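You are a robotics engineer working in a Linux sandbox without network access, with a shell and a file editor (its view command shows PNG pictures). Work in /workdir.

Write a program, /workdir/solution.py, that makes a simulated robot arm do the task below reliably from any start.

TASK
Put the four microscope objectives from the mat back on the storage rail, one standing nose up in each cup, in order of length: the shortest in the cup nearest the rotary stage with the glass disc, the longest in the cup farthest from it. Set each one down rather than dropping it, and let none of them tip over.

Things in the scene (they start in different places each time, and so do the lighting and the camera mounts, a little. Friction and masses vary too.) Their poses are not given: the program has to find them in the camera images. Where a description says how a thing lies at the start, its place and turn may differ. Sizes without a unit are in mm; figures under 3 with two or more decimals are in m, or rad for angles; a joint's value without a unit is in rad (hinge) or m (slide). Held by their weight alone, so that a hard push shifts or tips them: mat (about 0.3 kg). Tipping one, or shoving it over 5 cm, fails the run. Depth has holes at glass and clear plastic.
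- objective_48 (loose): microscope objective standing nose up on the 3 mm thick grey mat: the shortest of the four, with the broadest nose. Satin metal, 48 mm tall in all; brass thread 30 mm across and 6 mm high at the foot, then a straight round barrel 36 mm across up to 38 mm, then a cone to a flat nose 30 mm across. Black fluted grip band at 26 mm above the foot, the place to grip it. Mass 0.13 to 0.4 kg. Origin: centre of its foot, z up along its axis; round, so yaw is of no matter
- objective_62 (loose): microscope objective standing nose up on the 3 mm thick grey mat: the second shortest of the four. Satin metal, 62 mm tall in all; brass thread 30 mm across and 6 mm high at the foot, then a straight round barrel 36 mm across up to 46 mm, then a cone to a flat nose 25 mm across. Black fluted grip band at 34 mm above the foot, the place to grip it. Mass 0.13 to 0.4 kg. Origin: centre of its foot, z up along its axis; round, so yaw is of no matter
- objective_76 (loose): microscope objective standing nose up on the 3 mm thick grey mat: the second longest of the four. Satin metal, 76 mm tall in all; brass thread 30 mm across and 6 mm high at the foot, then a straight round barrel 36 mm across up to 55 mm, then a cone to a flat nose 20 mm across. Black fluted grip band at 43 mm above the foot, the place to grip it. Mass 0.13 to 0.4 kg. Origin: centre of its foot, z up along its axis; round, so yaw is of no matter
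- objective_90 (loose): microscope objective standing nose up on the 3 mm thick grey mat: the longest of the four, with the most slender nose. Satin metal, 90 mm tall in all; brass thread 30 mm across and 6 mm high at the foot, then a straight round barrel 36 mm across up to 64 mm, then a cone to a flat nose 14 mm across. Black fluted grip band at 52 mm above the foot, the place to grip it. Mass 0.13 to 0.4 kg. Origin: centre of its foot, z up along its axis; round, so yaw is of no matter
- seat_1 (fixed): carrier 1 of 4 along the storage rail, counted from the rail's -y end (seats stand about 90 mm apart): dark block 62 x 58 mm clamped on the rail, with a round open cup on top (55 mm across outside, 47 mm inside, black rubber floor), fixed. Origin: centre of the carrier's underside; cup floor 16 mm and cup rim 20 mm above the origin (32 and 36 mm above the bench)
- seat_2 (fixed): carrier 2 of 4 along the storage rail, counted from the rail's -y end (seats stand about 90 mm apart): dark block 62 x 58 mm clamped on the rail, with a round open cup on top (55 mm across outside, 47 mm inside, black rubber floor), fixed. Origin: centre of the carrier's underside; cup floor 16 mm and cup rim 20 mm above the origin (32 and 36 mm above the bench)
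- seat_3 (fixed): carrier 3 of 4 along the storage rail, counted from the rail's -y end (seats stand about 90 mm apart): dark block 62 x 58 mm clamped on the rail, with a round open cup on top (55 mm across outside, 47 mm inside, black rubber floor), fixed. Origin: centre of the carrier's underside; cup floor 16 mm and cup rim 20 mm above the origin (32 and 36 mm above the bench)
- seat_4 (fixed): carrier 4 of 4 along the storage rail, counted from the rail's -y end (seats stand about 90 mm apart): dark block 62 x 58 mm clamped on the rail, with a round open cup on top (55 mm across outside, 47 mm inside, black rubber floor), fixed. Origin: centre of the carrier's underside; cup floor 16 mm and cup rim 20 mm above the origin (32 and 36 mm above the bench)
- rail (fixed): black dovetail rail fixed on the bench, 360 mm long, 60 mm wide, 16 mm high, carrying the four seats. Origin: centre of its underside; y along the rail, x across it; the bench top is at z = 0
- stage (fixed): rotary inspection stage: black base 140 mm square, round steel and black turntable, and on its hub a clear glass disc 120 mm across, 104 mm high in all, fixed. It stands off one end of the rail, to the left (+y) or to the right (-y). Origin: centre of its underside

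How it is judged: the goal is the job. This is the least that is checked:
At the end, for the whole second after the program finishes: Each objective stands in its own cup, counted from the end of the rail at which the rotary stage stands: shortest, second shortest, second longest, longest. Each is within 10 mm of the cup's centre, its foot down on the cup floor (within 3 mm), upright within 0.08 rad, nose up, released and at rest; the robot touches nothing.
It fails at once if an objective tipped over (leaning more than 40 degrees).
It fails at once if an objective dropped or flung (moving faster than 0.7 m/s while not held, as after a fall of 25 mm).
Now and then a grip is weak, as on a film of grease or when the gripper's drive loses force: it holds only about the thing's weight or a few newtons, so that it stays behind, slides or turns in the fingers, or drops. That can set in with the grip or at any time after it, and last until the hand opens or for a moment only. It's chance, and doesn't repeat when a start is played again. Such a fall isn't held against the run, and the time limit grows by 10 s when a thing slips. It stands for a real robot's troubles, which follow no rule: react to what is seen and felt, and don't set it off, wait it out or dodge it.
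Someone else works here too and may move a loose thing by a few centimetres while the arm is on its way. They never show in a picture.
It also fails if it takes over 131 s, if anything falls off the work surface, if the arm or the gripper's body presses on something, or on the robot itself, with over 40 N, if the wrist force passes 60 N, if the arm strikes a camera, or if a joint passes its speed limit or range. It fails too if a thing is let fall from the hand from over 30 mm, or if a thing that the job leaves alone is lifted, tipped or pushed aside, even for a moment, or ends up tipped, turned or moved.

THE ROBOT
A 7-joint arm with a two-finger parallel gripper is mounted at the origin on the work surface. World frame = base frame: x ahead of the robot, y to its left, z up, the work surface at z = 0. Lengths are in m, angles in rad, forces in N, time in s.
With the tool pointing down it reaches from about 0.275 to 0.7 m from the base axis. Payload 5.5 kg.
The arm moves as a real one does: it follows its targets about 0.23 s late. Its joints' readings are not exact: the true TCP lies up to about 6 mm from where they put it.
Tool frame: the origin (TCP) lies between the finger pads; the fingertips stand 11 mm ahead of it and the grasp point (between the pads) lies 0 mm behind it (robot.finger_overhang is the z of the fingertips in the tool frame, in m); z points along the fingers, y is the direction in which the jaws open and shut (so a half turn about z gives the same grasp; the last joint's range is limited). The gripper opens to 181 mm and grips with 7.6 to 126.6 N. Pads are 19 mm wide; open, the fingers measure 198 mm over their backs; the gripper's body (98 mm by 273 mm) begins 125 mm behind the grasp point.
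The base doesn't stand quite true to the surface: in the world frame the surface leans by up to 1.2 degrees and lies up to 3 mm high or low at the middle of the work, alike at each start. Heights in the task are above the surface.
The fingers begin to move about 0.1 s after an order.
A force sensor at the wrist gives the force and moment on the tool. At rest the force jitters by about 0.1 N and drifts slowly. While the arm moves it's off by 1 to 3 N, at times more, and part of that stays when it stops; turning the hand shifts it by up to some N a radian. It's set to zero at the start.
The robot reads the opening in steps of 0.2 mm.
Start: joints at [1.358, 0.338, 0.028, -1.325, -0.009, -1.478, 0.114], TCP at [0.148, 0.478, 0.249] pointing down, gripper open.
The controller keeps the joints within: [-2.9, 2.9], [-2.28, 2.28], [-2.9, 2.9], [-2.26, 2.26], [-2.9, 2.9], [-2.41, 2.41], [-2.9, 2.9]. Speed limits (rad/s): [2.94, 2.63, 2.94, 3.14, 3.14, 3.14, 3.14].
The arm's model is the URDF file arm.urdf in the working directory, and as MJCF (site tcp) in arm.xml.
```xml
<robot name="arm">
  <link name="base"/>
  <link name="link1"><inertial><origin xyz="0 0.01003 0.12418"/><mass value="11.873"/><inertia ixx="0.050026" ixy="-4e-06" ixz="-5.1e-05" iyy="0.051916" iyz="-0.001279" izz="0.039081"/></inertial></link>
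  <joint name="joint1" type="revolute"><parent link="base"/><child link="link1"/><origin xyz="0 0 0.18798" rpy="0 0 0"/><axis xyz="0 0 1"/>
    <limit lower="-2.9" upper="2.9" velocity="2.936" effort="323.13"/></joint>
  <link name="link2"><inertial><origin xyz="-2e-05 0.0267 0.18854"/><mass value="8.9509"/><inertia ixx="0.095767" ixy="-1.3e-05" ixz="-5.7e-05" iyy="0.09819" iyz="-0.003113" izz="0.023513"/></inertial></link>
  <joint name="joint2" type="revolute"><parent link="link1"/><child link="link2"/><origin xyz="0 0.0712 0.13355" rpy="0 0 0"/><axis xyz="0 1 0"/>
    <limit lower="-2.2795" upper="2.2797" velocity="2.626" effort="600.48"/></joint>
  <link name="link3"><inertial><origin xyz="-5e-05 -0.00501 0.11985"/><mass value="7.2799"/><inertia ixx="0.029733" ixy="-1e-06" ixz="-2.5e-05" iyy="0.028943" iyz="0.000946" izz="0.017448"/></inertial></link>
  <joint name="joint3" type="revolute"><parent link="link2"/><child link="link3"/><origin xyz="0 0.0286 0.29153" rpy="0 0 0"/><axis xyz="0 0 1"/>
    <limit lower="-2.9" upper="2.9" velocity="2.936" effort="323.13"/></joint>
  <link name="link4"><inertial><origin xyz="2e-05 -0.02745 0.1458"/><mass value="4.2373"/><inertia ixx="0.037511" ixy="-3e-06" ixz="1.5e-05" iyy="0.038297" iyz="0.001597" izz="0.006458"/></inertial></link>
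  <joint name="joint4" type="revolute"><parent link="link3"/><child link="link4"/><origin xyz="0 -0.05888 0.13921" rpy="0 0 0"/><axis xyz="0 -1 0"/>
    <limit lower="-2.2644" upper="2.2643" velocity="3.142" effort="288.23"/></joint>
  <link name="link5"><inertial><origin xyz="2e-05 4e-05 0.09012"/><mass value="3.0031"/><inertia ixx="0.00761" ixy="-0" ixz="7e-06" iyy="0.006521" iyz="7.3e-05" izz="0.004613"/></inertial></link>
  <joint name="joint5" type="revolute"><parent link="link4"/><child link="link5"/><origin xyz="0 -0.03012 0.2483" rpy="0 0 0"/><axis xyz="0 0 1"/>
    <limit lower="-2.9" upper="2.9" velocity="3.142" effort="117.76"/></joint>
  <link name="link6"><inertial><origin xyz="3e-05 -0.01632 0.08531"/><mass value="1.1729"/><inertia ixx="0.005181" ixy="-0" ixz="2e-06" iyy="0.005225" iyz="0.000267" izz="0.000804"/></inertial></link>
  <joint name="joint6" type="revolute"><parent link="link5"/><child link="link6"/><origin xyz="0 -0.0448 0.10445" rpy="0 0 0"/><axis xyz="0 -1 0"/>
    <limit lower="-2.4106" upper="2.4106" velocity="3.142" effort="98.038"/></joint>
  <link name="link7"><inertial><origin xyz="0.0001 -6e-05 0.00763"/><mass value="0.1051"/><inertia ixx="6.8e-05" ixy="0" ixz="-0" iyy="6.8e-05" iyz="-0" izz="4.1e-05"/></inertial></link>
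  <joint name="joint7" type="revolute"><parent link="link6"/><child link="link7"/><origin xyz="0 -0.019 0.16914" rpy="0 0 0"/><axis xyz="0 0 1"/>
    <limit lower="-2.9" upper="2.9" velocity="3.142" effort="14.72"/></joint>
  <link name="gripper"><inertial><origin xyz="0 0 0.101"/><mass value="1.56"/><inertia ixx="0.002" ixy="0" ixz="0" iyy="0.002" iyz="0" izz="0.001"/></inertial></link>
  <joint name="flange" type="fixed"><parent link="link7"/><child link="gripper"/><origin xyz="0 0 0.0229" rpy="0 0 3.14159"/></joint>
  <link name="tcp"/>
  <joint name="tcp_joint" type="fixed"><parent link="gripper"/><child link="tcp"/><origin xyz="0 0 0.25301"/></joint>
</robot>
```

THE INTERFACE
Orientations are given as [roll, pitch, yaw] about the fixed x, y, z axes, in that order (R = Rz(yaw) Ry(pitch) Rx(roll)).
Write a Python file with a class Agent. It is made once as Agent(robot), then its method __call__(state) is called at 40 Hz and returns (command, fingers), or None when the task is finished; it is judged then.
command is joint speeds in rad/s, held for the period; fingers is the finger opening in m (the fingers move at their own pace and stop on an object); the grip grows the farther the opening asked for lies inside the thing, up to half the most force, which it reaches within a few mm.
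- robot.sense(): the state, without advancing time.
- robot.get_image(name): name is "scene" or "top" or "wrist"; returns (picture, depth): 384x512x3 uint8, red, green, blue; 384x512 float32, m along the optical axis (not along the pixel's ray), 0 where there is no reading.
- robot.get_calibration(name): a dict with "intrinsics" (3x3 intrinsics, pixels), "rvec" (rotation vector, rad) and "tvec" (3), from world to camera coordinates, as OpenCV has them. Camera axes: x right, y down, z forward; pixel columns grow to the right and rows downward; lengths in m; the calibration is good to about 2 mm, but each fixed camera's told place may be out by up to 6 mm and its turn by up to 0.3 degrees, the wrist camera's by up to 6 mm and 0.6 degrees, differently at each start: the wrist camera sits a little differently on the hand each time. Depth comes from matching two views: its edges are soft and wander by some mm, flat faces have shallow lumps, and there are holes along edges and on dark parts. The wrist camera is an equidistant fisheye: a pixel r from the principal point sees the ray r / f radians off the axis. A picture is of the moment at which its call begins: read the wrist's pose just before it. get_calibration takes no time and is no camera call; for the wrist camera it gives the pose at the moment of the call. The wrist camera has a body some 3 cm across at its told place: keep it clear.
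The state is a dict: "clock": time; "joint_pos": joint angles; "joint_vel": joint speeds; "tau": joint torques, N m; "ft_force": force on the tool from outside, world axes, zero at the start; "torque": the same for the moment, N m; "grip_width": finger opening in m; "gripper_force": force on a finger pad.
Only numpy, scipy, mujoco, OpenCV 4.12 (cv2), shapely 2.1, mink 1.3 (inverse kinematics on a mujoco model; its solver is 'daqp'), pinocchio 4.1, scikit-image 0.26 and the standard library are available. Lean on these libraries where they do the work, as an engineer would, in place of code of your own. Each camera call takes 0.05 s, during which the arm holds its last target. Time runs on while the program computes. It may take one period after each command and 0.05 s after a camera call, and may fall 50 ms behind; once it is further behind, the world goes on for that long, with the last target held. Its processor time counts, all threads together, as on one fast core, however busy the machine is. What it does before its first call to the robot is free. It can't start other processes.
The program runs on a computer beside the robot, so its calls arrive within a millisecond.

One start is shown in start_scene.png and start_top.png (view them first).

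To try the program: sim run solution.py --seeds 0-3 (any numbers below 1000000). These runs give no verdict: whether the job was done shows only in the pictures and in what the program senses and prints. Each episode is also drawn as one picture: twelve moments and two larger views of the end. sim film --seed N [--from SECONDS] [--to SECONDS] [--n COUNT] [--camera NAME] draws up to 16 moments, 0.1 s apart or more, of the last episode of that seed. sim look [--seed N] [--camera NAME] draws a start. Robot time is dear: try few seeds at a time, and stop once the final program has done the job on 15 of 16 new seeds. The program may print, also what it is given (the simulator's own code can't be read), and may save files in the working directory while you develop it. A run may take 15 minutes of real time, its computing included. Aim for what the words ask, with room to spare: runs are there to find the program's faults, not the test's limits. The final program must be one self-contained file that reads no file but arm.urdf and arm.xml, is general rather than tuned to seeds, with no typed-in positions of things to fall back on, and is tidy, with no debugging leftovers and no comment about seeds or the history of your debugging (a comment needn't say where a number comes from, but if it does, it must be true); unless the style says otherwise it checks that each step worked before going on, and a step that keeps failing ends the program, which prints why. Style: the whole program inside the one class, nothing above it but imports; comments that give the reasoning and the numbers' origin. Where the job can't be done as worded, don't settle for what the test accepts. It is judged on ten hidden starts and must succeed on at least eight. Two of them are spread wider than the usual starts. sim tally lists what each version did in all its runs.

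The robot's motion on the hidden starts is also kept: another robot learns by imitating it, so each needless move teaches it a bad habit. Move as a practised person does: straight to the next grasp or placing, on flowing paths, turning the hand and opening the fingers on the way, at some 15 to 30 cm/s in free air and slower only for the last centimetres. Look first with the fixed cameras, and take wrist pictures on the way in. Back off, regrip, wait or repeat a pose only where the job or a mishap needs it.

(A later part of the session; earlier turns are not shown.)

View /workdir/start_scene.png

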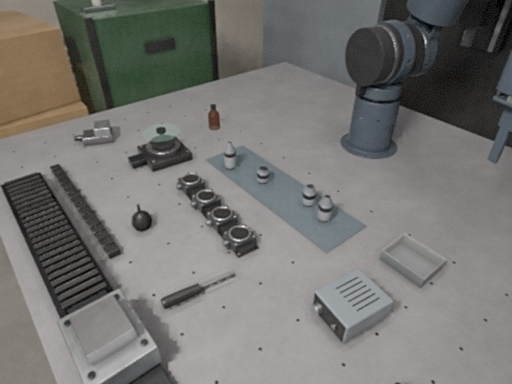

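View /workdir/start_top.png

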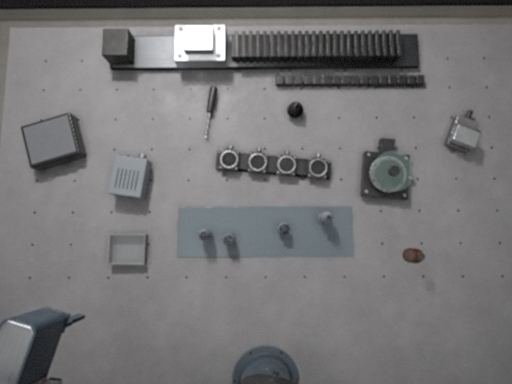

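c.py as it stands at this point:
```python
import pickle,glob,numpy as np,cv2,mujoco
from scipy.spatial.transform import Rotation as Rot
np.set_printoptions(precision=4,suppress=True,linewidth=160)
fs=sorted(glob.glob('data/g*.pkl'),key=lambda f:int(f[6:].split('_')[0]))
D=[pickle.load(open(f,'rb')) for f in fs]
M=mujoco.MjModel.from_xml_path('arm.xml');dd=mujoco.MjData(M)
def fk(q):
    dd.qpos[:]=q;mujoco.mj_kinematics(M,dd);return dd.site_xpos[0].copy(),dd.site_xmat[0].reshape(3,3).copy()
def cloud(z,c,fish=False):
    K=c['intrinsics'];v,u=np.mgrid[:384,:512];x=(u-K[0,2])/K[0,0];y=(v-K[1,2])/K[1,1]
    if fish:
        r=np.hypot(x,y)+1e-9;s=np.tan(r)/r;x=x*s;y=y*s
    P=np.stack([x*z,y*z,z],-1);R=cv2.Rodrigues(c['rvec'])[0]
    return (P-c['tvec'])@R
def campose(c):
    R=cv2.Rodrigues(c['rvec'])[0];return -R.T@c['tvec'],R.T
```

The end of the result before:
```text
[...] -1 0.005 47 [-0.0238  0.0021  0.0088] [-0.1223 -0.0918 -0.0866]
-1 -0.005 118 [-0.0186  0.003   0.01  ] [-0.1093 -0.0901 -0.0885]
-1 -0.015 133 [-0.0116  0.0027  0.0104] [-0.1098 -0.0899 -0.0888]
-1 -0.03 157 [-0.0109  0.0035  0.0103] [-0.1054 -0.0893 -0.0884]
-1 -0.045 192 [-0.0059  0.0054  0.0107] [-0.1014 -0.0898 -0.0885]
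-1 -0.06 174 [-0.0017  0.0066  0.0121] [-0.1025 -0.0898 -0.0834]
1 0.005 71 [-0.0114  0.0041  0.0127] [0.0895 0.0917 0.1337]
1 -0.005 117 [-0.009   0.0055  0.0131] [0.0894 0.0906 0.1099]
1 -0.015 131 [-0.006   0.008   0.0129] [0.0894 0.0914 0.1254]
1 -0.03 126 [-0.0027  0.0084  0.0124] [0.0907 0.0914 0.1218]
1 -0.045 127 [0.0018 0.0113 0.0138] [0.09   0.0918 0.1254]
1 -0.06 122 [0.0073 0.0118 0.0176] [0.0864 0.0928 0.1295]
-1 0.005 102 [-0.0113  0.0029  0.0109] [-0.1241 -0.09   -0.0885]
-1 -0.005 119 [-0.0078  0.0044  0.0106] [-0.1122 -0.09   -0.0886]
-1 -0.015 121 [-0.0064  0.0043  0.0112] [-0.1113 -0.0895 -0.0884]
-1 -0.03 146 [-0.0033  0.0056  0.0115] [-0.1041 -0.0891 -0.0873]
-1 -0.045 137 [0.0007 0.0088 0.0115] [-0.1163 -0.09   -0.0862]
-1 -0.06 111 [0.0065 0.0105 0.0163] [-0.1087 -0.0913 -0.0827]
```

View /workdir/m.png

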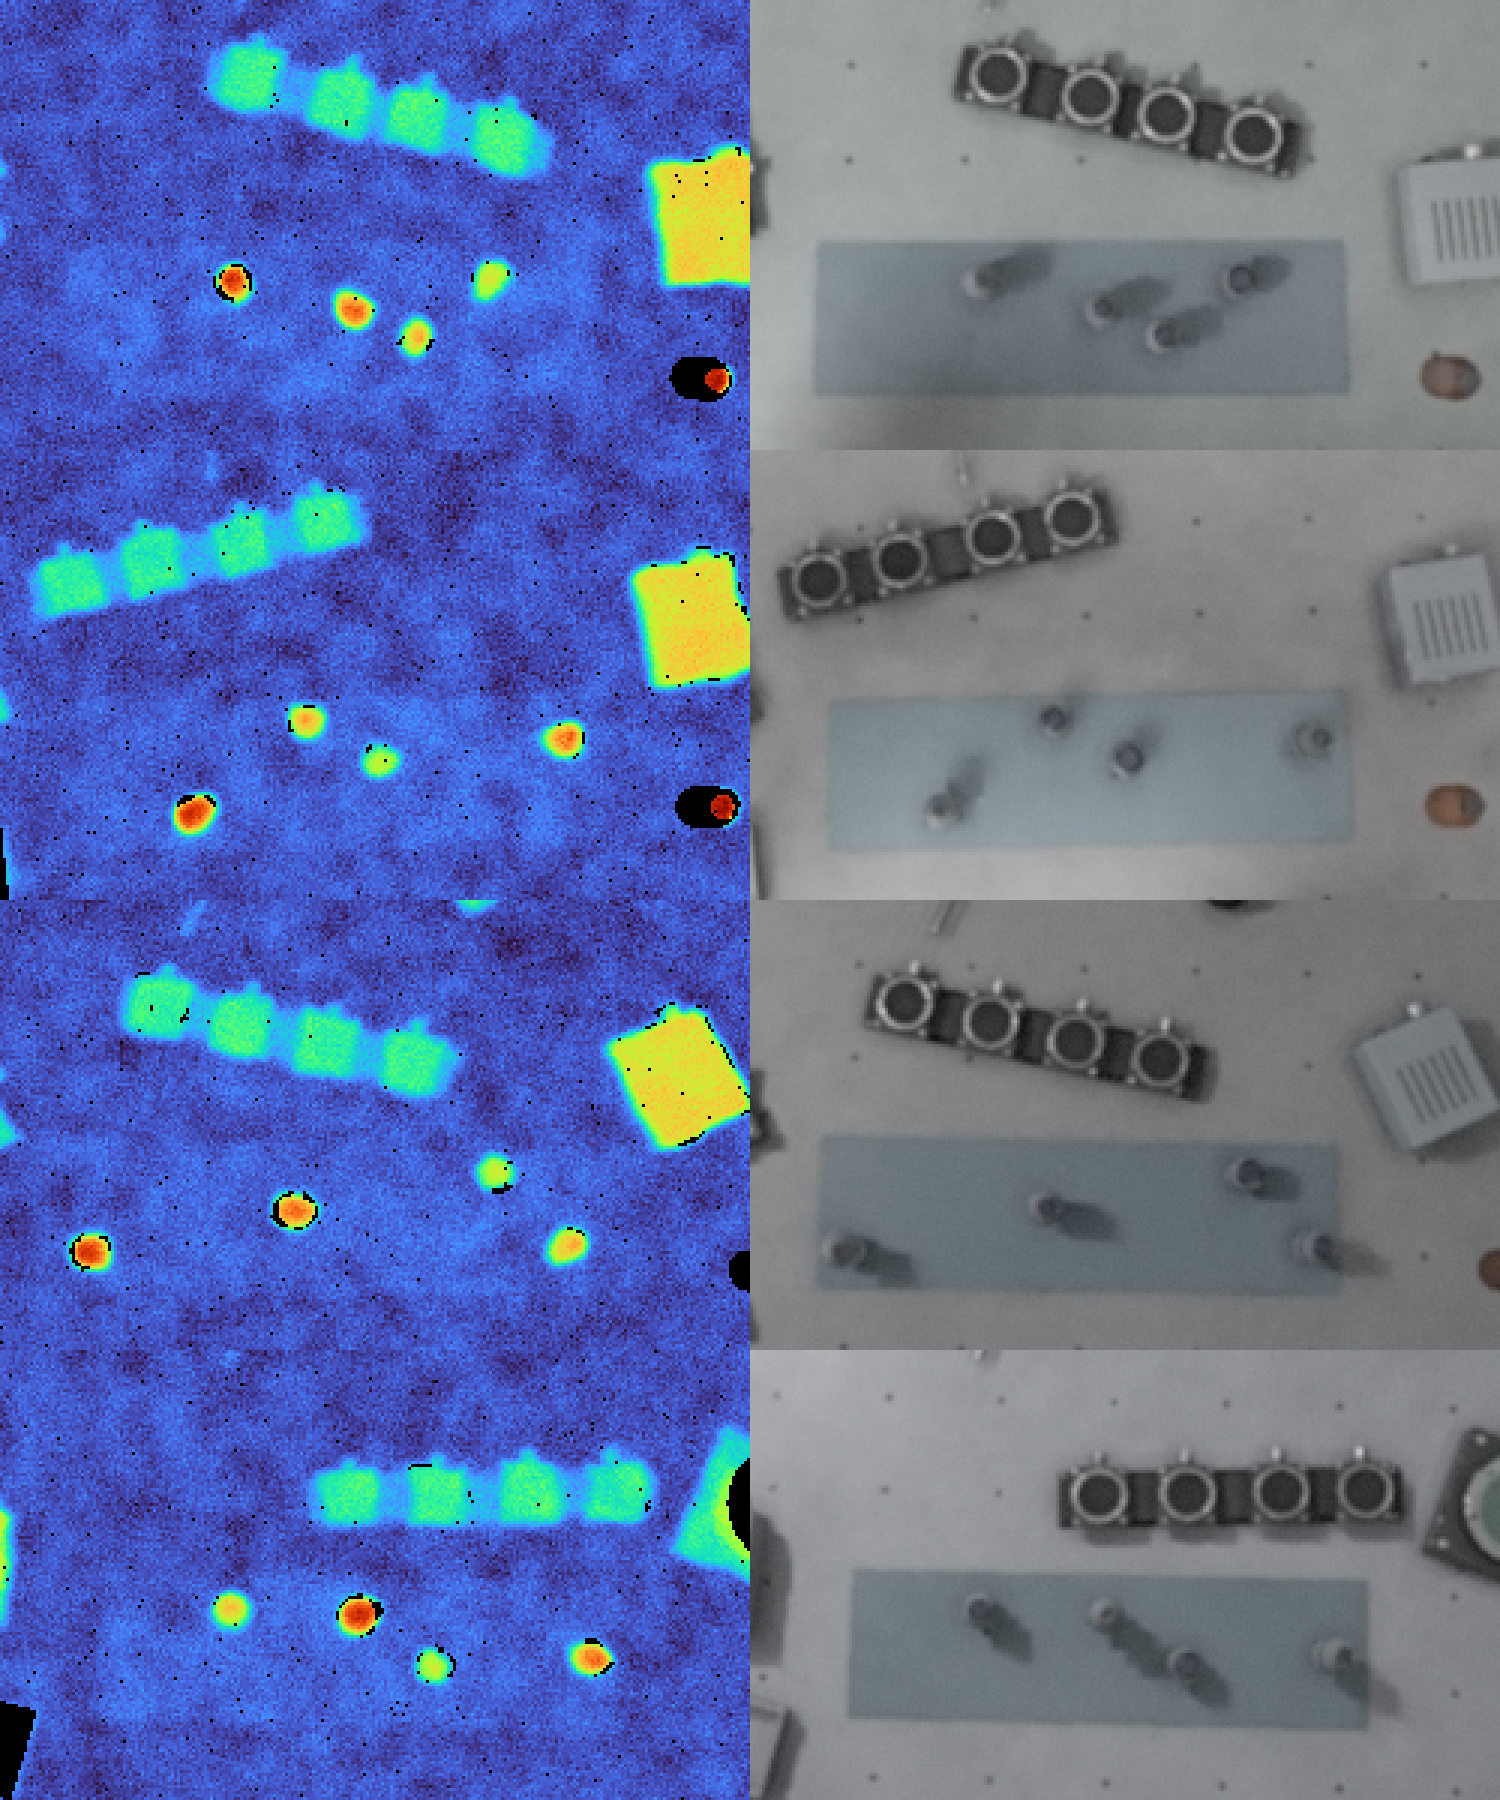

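```bash
cd /workdir; cat > probe.py <<'E'
import numpy as np, pickle, mujoco, cv2
from scipy.spatial.transform import Rotation as Rot
class Agent:
    def __init__(s, robot):
        s.r=robot; s.m=mujoco.MjModel.from_xml_path('arm.xml'); s.d=mujoco.MjData(s.m); s.g=s.run(); s.log=[]; s.pics=[]; s.q=None; s.w=.18
    def fk(s,q):
        s.d.qpos[:]=q; mujoco.mj_kinematics(s.m,s.d); mujoco.mj_comPos(s.m,s.d); return s.d.site_xpos[0].copy(), s.d.site_xmat[0].reshape(3,3).copy()
    def ik(s,x):
        q=s.q.copy(); Rd=Rot.from_euler('xyz',[np.pi,0,x[3]]).as_matrix()
        for _ in range(3):
            p,R=s.fk(q); J=np.zeros((6,7)); mujoco.mj_jacSite(s.m,s.d,J[:3],J[3:],0)
            q+=np.linalg.pinv(J)@np.r_[x[:3]-p,Rot.from_matrix(Rd@R.T).as_rotvec()]
        v=(q-s.q)*40; s.q=q; return v
    def go(s,x,T,wait=.5,pic=()):
        x=np.array(x);a=s.x.copy();n=int(T*40)
        for i in range(1,n+1+int(wait*40)):
            u=min(1,i/n); s.x=a+(x-a)*u**3*(10-15*u+6*u*u)
            if i in pic: s.pic()
            yield s.ik(s.x)
    def pic(s,n='wrist'):
        st=s.r.sense(); c=s.r.get_calibration(n); s.pics.append((n,st,c,s.r.get_image(n)))
    def run(s):
        s.q=s.st['joint_pos'].copy(); p,R=s.fk(s.q); s.x=np.r_[p,np.arctan2(R[1,0],R[0,0])]
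        s.pic(); s.pic('top')
        _,_,c,(im,z)=s.pics[-1]
        K=c['intrinsics'];v,u=np.mgrid[:384,:512];P=(np.stack([(u-K[0,2])/K[0,0]*z,(v-K[1,2])/K[1,1]*z,z],-1)-c['tvec'])@cv2.Rodrigues(c['rvec'])[0]
        o=P[212:226,220:236].reshape(-1,3);o=o[(o[:,2]>.05)&(o[:,2]<.12)].mean(0)
        cup=P[150,232]; print(o,cup)
        s.w=.07
        yield from s.go([o[0],o[1],.2,0],2.,pic=(50,70)); s.pic()
        yield from s.go([o[0],o[1],.125,0],.8); s.pic(); s.pic('top'); s.pic('scene')
        yield from s.go([o[0],o[1],.056,0],.8); s.pic()
        for w in (.04,.036,.035,.034,.033,.032,.03,.025):
            s.w=w; yield from s.go(s.x,.1,.4); print(w,s.st['grip_width'],s.st['gripper_force'],s.st['ft_force'])
        s.w=.034; yield from s.go(s.x,.1,.4); s.pic()
        yield from s.go([o[0],o[1],.12,0],.7); s.pic(); print(s.st['ft_force'])
        yield from s.go([cup[0],cup[1],.12,0],1.); s.pic(); print(s.st['ft_force'])
        yield from s.go([cup[0],cup[1],.095,0],.6); s.pic(); print(s.st['ft_force'])
        f0=s.st['ft_force'][2]
        for i in range(120):
            s.x[2]-=.008/40; yield s.ik(s.x)
            if s.st['ft_force'][2]-f0>3: break
        yield from s.go(s.x,.1,.6); print(s.x,s.st['ft_force']); s.pic()
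        s.w=.06; yield from s.go(s.x,.1,.5)
        yield from s.go(s.x+[0,0,.1,0],.8); s.pic()
    def __call__(s, st):
        s.st=st; v=next(s.g,None)
        if v is None:
            pickle.dump((s.log,s.pics),open('/workdir/probe.pkl','wb')); return None
        s.log.append((st,s.q.copy(),s.x.copy(),s.w)); return v,s.w
E
sim run probe.py --seeds 0-0; ls pics
cat > v3.py <<'E'
from c import *
log,pics=pickle.load(open('probe.pkl','rb'))
ims=[];
for n,st,c,(im,z) in pics:
    if n!='wrist':continue
    P=cloud(z,c,True);h=cv2.applyColorMap((np.clip((P[...,2]+.01)/.15,0,1)*255).astype(np.uint8),cv2.COLORMAP_TURBO);h[z==0]=0
    ims.append(np.hstack([im[:280,:,::-1],h[:280]]))
cv2.imwrite('m.png',np.vstack([np.hstack(ims[i:i+2]) for i in range(0,12,2)]))
for st,q,x,w in log[:110:2]+log[-130:-40]:
    print('%.3f'%st['clock'],x[:3],fk(st['joint_pos'])[0],st['ft_force'].round(1),w,round(st['grip_width'],4),round(st['gripper_force'],1))
E
python v3.py
```

View /workdir/m.png

```text
seed 0: ran (19.92 s)
  peaks (forces smoothed over 0.04 s; joint_speed as a share of its limit): {'wrist_N': 27.96, 'joint_speed': 0.45}
  printed:
    [0.47382504 0.09375896 0.07317242] [0.68560059 0.08463537 0.0367686 ]
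    0.04 0.039984 0.0 [ 0.42514733 -0.67420035 -0.10605534]
    0.036 0.035952 0.42200082913041115 [ 0.54588078 -1.2075142   0.12240099]
    0.035 0.035615999999999995 23.433729708194733 [ 0.52952391 -1.32904863  0.92745274]
    0.034 0.03528 51.996547249400464 [ 0.4723514  -1.34454389  1.11170751]
    0.033 0.035112 63.291503861546516 [ 0.60121229 -1.15951619  0.93317624]
    0.032 0.035112 63.291396014392376 [ 0.4471449  -1.28017053  1.01587019]
    0.03 0.035112 63.291207142174244 [ 0.52920651 -1.3965457   1.00952014]
    0.025 0.035112 63.29159315675497 [ 0.53959432 -1.30053915  1.13974347]
    [-0.06200295 -0.74057252 -3.59335861]
    [ 0.39036211 -0.31012464 -3.19969802]
    [ 0.28058132 -0.16050279 -3.16382051]
    [0.68560059 0.08463537 0.08       0.        ] [-4.26356212  1.38346377 27.46494022]
seed 0 drawn, picture: /workdir/pics/film_14_0.png
1 run
film_14_0.png
0.000 [0.1475 0.4774 0.249 ] [0.1475 0.4775 0.249 ] [0. 0. 0.] 0.07 0.1808 0.0
0.150 [0.1477 0.4773 0.249 ] [0.1475 0.4774 0.249 ] [-0.   0.1 -0. ] 0.07 0.1808 0.0
0.200 [0.1483 0.4766 0.2489] [0.1475 0.4775 0.249 ] [-0.2 -0.  -0.1] 0.07 0.1808 0.0
0.250 [0.1494 0.4752 0.2488] [0.1475 0.4775 0.249 ] [-0.1 -0.1  0. ] 0.07 0.1761 0.0
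0.300 [0.1514 0.4729 0.2485] [0.1475 0.4775 0.249 ] [-0.1  0.  -0.1] 0.07 0.1673 0.0
0.350 [0.1544 0.4694 0.248 ] [0.1475 0.4775 0.2491] [ 0.   0.4 -0.1] 0.07 0.1572 0.0
0.400 [0.1583 0.4647 0.2474] [0.1475 0.4775 0.2494] [-0.2  0.5  0.6] 0.07 0.1465 0.0
0.450 [0.1634 0.4587 0.2467] [0.148  0.4772 0.2496] [-0.8  1.   0.5] 0.07 0.1357 0.0
0.500 [0.1697 0.4514 0.2457] [0.1497 0.4755 0.2493] [-1.1  1.1  0.3] 0.07 0.1248 0.0
0.550 [0.1771 0.4426 0.2446] [0.1525 0.4722 0.2488] [-0.9  1.3 -1. ] 0.07 0.1141 0.0
0.600 [0.1857 0.4325 0.2433] [0.1561 0.4677 0.2481] [-1.6  0.6 -0.1] 0.07 0.1032 0.0
0.650 [0.1955 0.4211 0.2418] [0.1608 0.4622 0.2473] [-1.2  2.1  0.1] 0.07 0.0922 0.0
0.700 [0.2063 0.4084 0.2402] [0.1667 0.4556 0.2465] [-1.8  0.8 -0. ] 0.07 0.0813 0.0
0.750 [0.218  0.3945 0.2385] [0.1736 0.4478 0.2456] [-2.7 -0.1  0.9] 0.07 0.0739 0.0
0.800 [0.2307 0.3797 0.2365] [0.1816 0.4387 0.2446] [-1.4  1.2 -0.9] 0.07 0.0714 0.0
0.850 [0.2441 0.3639 0.2345] [0.1906 0.4285 0.2435] [-0.3 -0.6  0.3] 0.07 0.0706 0.0
0.900 [0.2582 0.3473 0.2324] [0.2006 0.4172 0.2422] [-1.5 -0.1 -0.4] 0.07 0.0702 0.0
0.950 [0.2728 0.3301 0.2302] [0.2115 0.4048 0.2407] [-1.4 -0.3 -1.1] 0.07 0.0701 0.0
1.000 [0.2878 0.3125 0.228 ] [0.2234 0.3913 0.2391] [-0.3  1.  -1.1] 0.07 0.0701 0.0
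1.050 [0.303  0.2946 0.2257] [0.236  0.3768 0.2374] [-0.4  1.   0.4] 0.07 0.0701 0.0
1.100 [0.3183 0.2766 0.2234] [0.2494 0.3615 0.2356] [-0.1  0.5 -0.5] 0.07 0.0701 0.0
1.150 [0.3335 0.2587 0.2211] [0.2634 0.3454 0.2336] [ 0.8  0.5 -0. ] 0.07 0.0701 0.0
1.200 [0.3485 0.2411 0.2188] [0.2779 0.3287 0.2316] [ 1.4  1.7 -0.7] 0.07 0.0701 0.0
1.250 [0.3631 0.2239 0.2166] [0.2926 0.3117 0.2299] [-0.3  0.3 -0.1] 0.07 0.0701 0.0
1.300 [0.3772 0.2074 0.2145] [0.3076 0.2946 0.2288] [-1.8 -0.3 -0.4] 0.07 0.0701 0.0
1.400 [0.3907 0.1916 0.2125] [0.3368 0.2594 0.2252] [ 1.4  1.9 -0. ] 0.07 0.0701 0.0
1.450 [0.4033 0.1767 0.2106] [0.3488 0.2415 0.2219] [ 1.9 -3.4 -0.1] 0.07 0.0701 0.0
1.500 [0.4151 0.1628 0.2088] [0.3584 0.2259 0.2186] [ 0.9 -0.1 -0.8] 0.07 0.0701 0.0
1.550 [0.4259 0.1501 0.2072] [0.3681 0.2127 0.2163] [-0.4  0.6 -0.2] 0.07 0.0701 0.0
1.600 [0.4356 0.1387 0.2057] [0.3788 0.2003 0.2146] [0.2 1.3 0.2] 0.07 0.0701 0.0
1.650 [0.4442 0.1286 0.2045] [0.39   0.1876 0.2133] [0.8 1.  1.2] 0.07 0.0701 0.0
1.700 [0.4516 0.1198 0.2033] [0.4012 0.1746 0.2118] [ 0.6 -0.3 -0.2] 0.07 0.0701 0.0
1.750 [0.4579 0.1125 0.2024] [0.4119 0.1618 0.2102] [ 0.5  0.4 -0.6] 0.07 0.0701 0.0
1.800 [0.463  0.1065 0.2016] [0.422  0.1497 0.2086] [-0.1 -0.4 -0.5] 0.07 0.0701 0.0
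1.850 [0.467  0.1018 0.201 ] [0.4314 0.1387 0.2071] [ 2.  -1.6 -0.8] 0.07 0.0701 0.0
1.950 [0.4699 0.0983 0.2006] [0.4476 0.1202 0.2044] [ 2.8 -1.3 -1. ] 0.07 0.0701 0.0
2.000 [0.4719 0.096  0.2003] [0.4539 0.113  0.2034] [ 1.4 -1.6 -0.1] 0.07 0.0701 0.0
2.050 [0.4731 0.0946 0.2001] [0.4586 0.1074 0.2025] [ 2.5 -1.3 -0.3] 0.07 0.0701 0.0
2.100 [0.4737 0.094  0.2   ] [0.4618 0.1032 0.2021] [ 0.2 -1.3  0.1] 0.07 0.0701 0.0
2.150 [0.4738 0.0938 0.2   ] [0.4649 0.1004 0.2019] [ 0.1 -0.4 -0.6] 0.07 0.0701 0.0
2.200 [0.4738 0.0938 0.2   ] [0.4678 0.0985 0.2018] [ 0. -1.  0.] 0.07 0.0701 0.0
2.250 [0.4738 0.0938 0.2   ] [0.4699 0.0971 0.2016] [ 0.9 -0.8  0.4] 0.07 0.0701 0.0
2.300 [0.4738 0.0938 0.2   ] [0.4713 0.0961 0.2012] [ 0.5 -0.   0.1] 0.07 0.0701 0.0
2.350 [0.4738 0.0938 0.2   ] [0.4722 0.0955 0.2009] [ 0.8 -0.8 -0.6] 0.07 0.0701 0.0
2.400 [0.4738 0.0938 0.2   ] [0.4727 0.0951 0.2007] [ 0.4 -0.5 -0.7] 0.07 0.0701 0.0
2.450 [0.4738 0.0938 0.2   ] [0.473  0.0948 0.2006] [ 0.3 -0.3 -0.5] 0.07 0.0701 0.0
2.500 [0.4738 0.0938 0.2   ] [0.4733 0.0947 0.2006] [ 0.3 -0.6 -0.4] 0.07 0.0701 0.0
2.550 [0.4738 0.0938 0.2   ] [0.4735 0.0946 0.2006] [ 0.5 -0.6 -0.4] 0.07 0.0701 0.0
2.600 [0.4738 0.0938 0.2   ] [0.4737 0.0945 0.2007] [ 0.5 -0.6 -0.3] 0.07 0.0701 0.0
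2.650 [0.4738 0.0938 0.2   ] [0.4738 0.0944 0.2007] [ 0.8 -0.5 -0.3] 0.07 0.0701 0.0
2.700 [0.4738 0.0938 0.2   ] [0.4739 0.0943 0.2006] [ 0.6 -0.4 -0.4] 0.07 0.0701 0.0
2.800 [0.4738 0.0938 0.1995] [0.474  0.0941 0.2005] [ 0.7 -0.6 -0.4] 0.07 0.0701 0.0
2.850 [0.4738 0.0938 0.1978] [0.4741 0.094  0.2005] [ 0.4 -0.8 -0.3] 0.07 0.0701 0.0
2.900 [0.4738 0.0938 0.1945] [0.4741 0.094  0.2004] [ 0.7 -0.7 -0.2] 0.07 0.0701 0.0
2.950 [0.4738 0.0938 0.1896] [0.474  0.094  0.2003] [ 0.7 -0.5 -0.1] 0.07 0.0701 0.0
15.275 [0.6856 0.0846 0.085 ] [0.686  0.0846 0.0875] [ 0.4 -0.7 -3.4] 0.034 0.0353 52.0
15.300 [0.6856 0.0846 0.0848] [0.686  0.0846 0.0873] [ 0.4 -0.7 -3.4] 0.034 0.0353 52.0
15.325 [0.6856 0.0846 0.0846] [0.686  0.0846 0.0871] [ 0.2 -0.6 -3.5] 0.034 0.0353 52.0
15.350 [0.6856 0.0846 0.0844] [0.686  0.0846 0.0869] [ 0.5 -0.8 -3.5] 0.034 0.0353 52.0
15.375 [0.6856 0.0846 0.0842] [0.686  0.0846 0.0867] [ 0.5 -0.9 -3.5] 0.034 0.0353 52.0
15.400 [0.6856 0.0846 0.084 ] [0.686  0.0846 0.0865] [ 0.3 -0.7 -3.4] 0.034 0.0353 52.0
15.425 [0.6856 0.0846 0.0838] [0.686  0.0846 0.0863] [ 0.6 -0.6 -3.3] 0.034 0.0353 52.0
15.450 [0.6856 0.0846 0.0836] [0.686  0.0846 0.0861] [ 0.5 -0.4 -3.4] 0.034 0.0353 52.0
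15.475 [0.6856 0.0846 0.0834] [0.686  0.0846 0.0859] [ 0.2 -0.7 -3.6] 0.034 0.0353 52.0
15.500 [0.6856 0.0846 0.0832] [0.686  0.0846 0.0857] [ 0.3 -0.8 -3.4] 0.034 0.0353 52.0
15.525 [0.6856 0.0846 0.083 ] [0.686  0.0846 0.0855] [ 0.1 -0.7 -3.6] 0.034 0.0353 52.0
15.550 [0.6856 0.0846 0.0828] [0.686  0.0846 0.0853] [ 0.2 -1.  -3.7] 0.034 0.0353 52.0
15.575 [0.6856 0.0846 0.0826] [0.686  0.0846 0.0851] [ 0.3 -1.  -3.3] 0.034 0.0353 52.0
15.600 [0.6856 0.0846 0.0824] [0.686  0.0846 0.0849] [ 0.6 -1.  -3.4] 0.034 0.0353 52.0
15.625 [0.6856 0.0846 0.0822] [0.686  0.0846 0.0847] [ 1.  -0.5 -3.5] 0.034 0.0353 52.0
15.650 [0.6856 0.0846 0.082 ] [0.686  0.0846 0.0845] [ 1.  -0.9 -3.7] 0.034 0.0353 52.0
15.675 [0.6856 0.0846 0.0818] [0.686  0.0846 0.0843] [ 1.1 -0.5 -3.6] 0.034 0.0353 52.0
15.700 [0.6856 0.0846 0.0816] [0.686  0.0846 0.0841] [ 0.8 -0.4 -3.4] 0.034 0.0353 52.0
15.725 [0.6856 0.0846 0.0814] [0.686  0.0846 0.0839] [ 1.1 -0.4 -3.4] 0.034 0.0353 52.0
15.750 [0.6856 0.0846 0.0812] [0.686  0.0846 0.0837] [ 1.1 -0.5 -3.6] 0.034 0.0353 52.0
15.775 [0.6856 0.0846 0.081 ] [0.686  0.0846 0.0835] [ 0.7 -0.2 -3.7] 0.034 0.0353 52.0
15.800 [0.6856 0.0846 0.0808] [0.686  0.0846 0.0833] [ 0.6 -0.2 -3.6] 0.034 0.0353 52.0
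15.825 [0.6856 0.0846 0.0806] [0.686  0.0846 0.0831] [ 0.5 -0.3 -3.6] 0.034 0.0353 52.0
15.850 [0.6856 0.0846 0.0804] [0.686  0.0846 0.0829] [ 0.4 -0.3 -3.4] 0.034 0.0353 52.0
15.875 [0.6856 0.0846 0.0802] [0.686  0.0846 0.0827] [ 0.4 -0.3 -3.4] 0.034 0.0353 52.0
15.900 [0.6856 0.0846 0.08  ] [0.686  0.0846 0.0825] [ 0.5 -0.2 -3.6] 0.034 0.0353 52.0
15.925 [0.6856 0.0846 0.08  ] [0.686  0.0846 0.0824] [-1.   0.7  7. ] 0.034 0.0353 51.9
15.950 [0.6856 0.0846 0.08  ] [0.6861 0.0846 0.0824] [-1.8  1.3 11.4] 0.034 0.0353 52.0
15.975 [0.6856 0.0846 0.08  ] [0.6861 0.0845 0.0824] [-1.9  0.9 11.2] 0.034 0.0353 52.0
16.000 [0.6856 0.0846 0.08  ] [0.6862 0.0845 0.0824] [-2.   0.7 12.8] 0.034 0.0353 52.0
16.025 [0.6856 0.0846 0.08  ] [0.6863 0.0845 0.0824] [-2.2  0.6 15.7] 0.034 0.0353 52.0
16.050 [0.6856 0.0846 0.08  ] [0.6864 0.0844 0.0824] [-2.7  1.  18.4] 0.034 0.0353 52.0
16.075 [0.6856 0.0846 0.08  ] [0.6864 0.0844 0.0823] [-2.9  1.2 20.4] 0.034 0.0353 52.0
16.100 [0.6856 0.0846 0.08  ] [0.6865 0.0844 0.0823] [-2.9  1.3 21.6] 0.034 0.0353 52.0
16.125 [0.6856 0.0846 0.08  ] [0.6865 0.0844 0.0823] [-3.2  1.3 22.2] 0.034 0.0353 52.0
16.150 [0.6856 0.0846 0.08  ] [0.6866 0.0844 0.0823] [-3.4  1.2 23.1] 0.034 0.0353 52.0
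16.175 [0.6856 0.0846 0.08  ] [0.6866 0.0844 0.0823] [-3.6  1.3 24.1] 0.034 0.0353 52.0
16.200 [0.6856 0.0846 0.08  ] [0.6866 0.0844 0.0823] [-3.6  1.2 24.6] 0.034 0.0353 52.0
16.225 [0.6856 0.0846 0.08  ] [0.6866 0.0843 0.0823] [-3.7  1.3 25.2] 0.034 0.0353 52.0
16.250 [0.6856 0.0846 0.08  ] [0.6867 0.0843 0.0823] [-3.8  1.2 25.6] 0.034 0.0353 52.0
16.275 [0.6856 0.0846 0.08  ] [0.6867 0.0843 0.0823] [-3.9  1.3 26.1] 0.034 0.0353 52.0
16.300 [0.6856 0.0846 0.08  ] [0.6867 0.0843 0.0823] [-3.9  1.2 26.2] 0.034 0.0353 52.0
16.325 [0.6856 0.0846 0.08  ] [0.6867 0.0843 0.0823] [-4.1  1.3 26.6] 0.034 0.0353 52.0
16.350 [0.6856 0.0846 0.08  ] [0.6867 0.0843 0.0823] [-4.1  1.3 26.7] 0.034 0.0353 52.0
16.375 [0.6856 0.0846 0.08  ] [0.6867 0.0843 0.0823] [-4.2  1.2 26.7] 0.034 0.0353 52.0
16.400 [0.6856 0.0846 0.08  ] [0.6867 0.0843 0.0823] [-4.3  1.3 26.9] 0.034 0.0353 52.0
16.425 [0.6856 0.0846 0.08  ] [0.6867 0.0843 0.0823] [-4.2  1.4 27.1] 0.034 0.0353 52.0
16.450 [0.6856 0.0846 0.08  ] [0.6867 0.0843 0.0823] [-4.2  1.4 27.1] 0.034 0.0353 52.0
16.475 [0.6856 0.0846 0.08  ] [0.6867 0.0843 0.0823] [-4.3  1.5 27.2] 0.034 0.0353 52.0
16.500 [0.6856 0.0846 0.08  ] [0.6867 0.0843 0.0823] [-4.2  1.4 27.2] 0.034 0.0353 52.0
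16.525 [0.6856 0.0846 0.08  ] [0.6867 0.0843 0.0823] [-4.3  1.5 27.4] 0.034 0.0353 52.0
16.550 [0.6856 0.0846 0.08  ] [0.6867 0.0843 0.0823] [-4.3  1.5 27.4] 0.034 0.0353 52.0
16.575 [0.6856 0.0846 0.08  ] [0.6867 0.0843 0.0823] [-4.3  1.4 27.4] 0.034 0.0353 52.0
16.600 [0.6856 0.0846 0.08  ] [0.6867 0.0843 0.0823] [-4.2  1.3 27.5] 0.034 0.0353 52.0
16.625 [0.6856 0.0846 0.08  ] [0.6867 0.0843 0.0823] [-4.3  1.4 27.5] 0.06 0.0353 52.0
16.700 [0.6856 0.0846 0.08  ] [0.6867 0.0843 0.0823] [-4.3  1.4 27.5] 0.06 0.0353 52.0
16.725 [0.6856 0.0846 0.08  ] [0.6867 0.0843 0.0823] [-4.2  1.5 27.4] 0.06 0.0353 52.0
16.750 [0.6856 0.0846 0.08  ] [0.6867 0.0843 0.0823] [-4.4  1.5 27.5] 0.06 0.0353 52.0
16.775 [0.6856 0.0846 0.08  ] [0.6867 0.0843 0.0823] [-4.3  1.4 27.5] 0.06 0.0353 52.0
16.800 [0.6856 0.0846 0.08  ] [0.6867 0.0843 0.0821] [0.3 0.1 0.5] 0.06 0.0368 0.0
16.825 [0.6856 0.0846 0.08  ] [0.6868 0.0843 0.0819] [1.  0.2 0.6] 0.06 0.04 0.0
16.850 [0.6856 0.0846 0.08  ] [0.6867 0.0843 0.0816] [ 0.7 -0.6  0.1] 0.06 0.044 0.0
16.875 [0.6856 0.0846 0.08  ] [0.6865 0.0842 0.0813] [ 0.6 -0.3  0.3] 0.06 0.0487 0.0
16.900 [0.6856 0.0846 0.08  ] [0.6863 0.0842 0.0811] [ 0.9 -0.7 -0.2] 0.06 0.0533 0.0
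16.925 [0.6856 0.0846 0.08  ] [0.6862 0.0841 0.0809] [ 0.8 -0.6 -0.1] 0.06 0.0559 0.0
16.950 [0.6856 0.0846 0.08  ] [0.6861 0.0841 0.0808] [ 0.5 -1.  -0.4] 0.06 0.0576 0.0
16.975 [0.6856 0.0846 0.08  ] [0.6861 0.0841 0.0807] [ 0.5 -1.3 -0. ] 0.06 0.0586 0.0
17.000 [0.6856 0.0846 0.08  ] [0.6861 0.0843 0.0807] [ 0.5 -1.  -0.1] 0.06 0.0591 0.0
17.025 [0.6856 0.0846 0.08  ] [0.686  0.0844 0.0806] [ 0.4 -0.5  0.2] 0.06 0.0595 0.0
17.050 [0.6856 0.0846 0.08  ] [0.686  0.0845 0.0806] [ 0.6 -0.7  0.1] 0.06 0.0596 0.0
17.075 [0.6856 0.0846 0.08  ] [0.686  0.0845 0.0806] [ 0.5 -0.4  0.1] 0.06 0.0598 0.0
17.100 [0.6856 0.0846 0.08  ] [0.686  0.0845 0.0806] [ 0.6 -0.5  0.2] 0.06 0.06 0.0
17.125 [0.6856 0.0846 0.08  ] [0.686  0.0845 0.0806] [ 0.5 -0.7  0.2] 0.06 0.06 0.0
17.150 [0.6856 0.0846 0.08  ] [0.686  0.0845 0.0806] [ 0.4 -0.7  0.1] 0.06 0.06 0.0
17.175 [0.6856 0.0846 0.08  ] [0.686  0.0845 0.0806] [ 0.5 -0.6  0.2] 0.06 0.06 0.0
17.200 [0.6856 0.0846 0.08  ] [0.686  0.0845 0.0806] [ 0.6 -0.7  0.2] 0.06 0.06 0.0
17.225 [0.6856 0.0846 0.08  ] [0.686  0.0845 0.0806] [ 0.5 -0.7  0.2] 0.06 0.06 0.0
17.250 [0.6856 0.0846 0.08  ] [0.686  0.0845 0.0806] [ 0.3 -0.5  0.1] 0.06 0.06 0.0
17.275 [0.6856 0.0846 0.08  ] [0.686  0.0845 0.0806] [ 0.5 -0.5  0.1] 0.06 0.06 0.0
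17.300 [0.6856 0.0846 0.0802] [0.686  0.0845 0.0806] [ 0.4 -0.7  0.1] 0.06 0.06 0.0
17.325 [0.6856 0.0846 0.0807] [0.686  0.0845 0.0806] [ 0.5 -0.6 -0. ] 0.06 0.06 0.0
17.350 [0.6856 0.0846 0.0816] [0.686  0.0845 0.0806] [ 0.6 -0.6  0.1] 0.06 0.06 0.0
17.375 [0.6856 0.0846 0.083 ] [0.686  0.0845 0.0806] [ 0.6 -0.7  0.1] 0.06 0.06 0.0
17.400 [0.6856 0.0846 0.0849] [0.686  0.0845 0.0806] [ 0.3 -0.7  0.2] 0.06 0.06 0.0
17.425 [0.6856 0.0846 0.0873] [0.686  0.0845 0.0806] [ 0.5 -0.7  0.1] 0.06 0.06 0.0
17.450 [0.6856 0.0846 0.0904] [0.686  0.0845 0.0806] [ 0.5 -0.6  0.2] 0.06 0.06 0.0
17.475 [0.6856 0.0846 0.0939] [0.686  0.0845 0.0806] [ 0.5 -0.5  0.1] 0.06 0.06 0.0
17.500 [0.6856 0.0846 0.098 ] [0.686  0.0845 0.0806] [ 0.4 -0.7  0.1] 0.06 0.06 0.0
17.525 [0.6856 0.0846 0.1026] [0.686  0.0845 0.0806] [ 1.3 -0.4 -0. ] 0.06 0.06 0.0
17.550 [0.6856 0.0846 0.1075] [0.6855 0.0844 0.0806] [ 1.9  0.1 -0.6] 0.06 0.06 0.0
```

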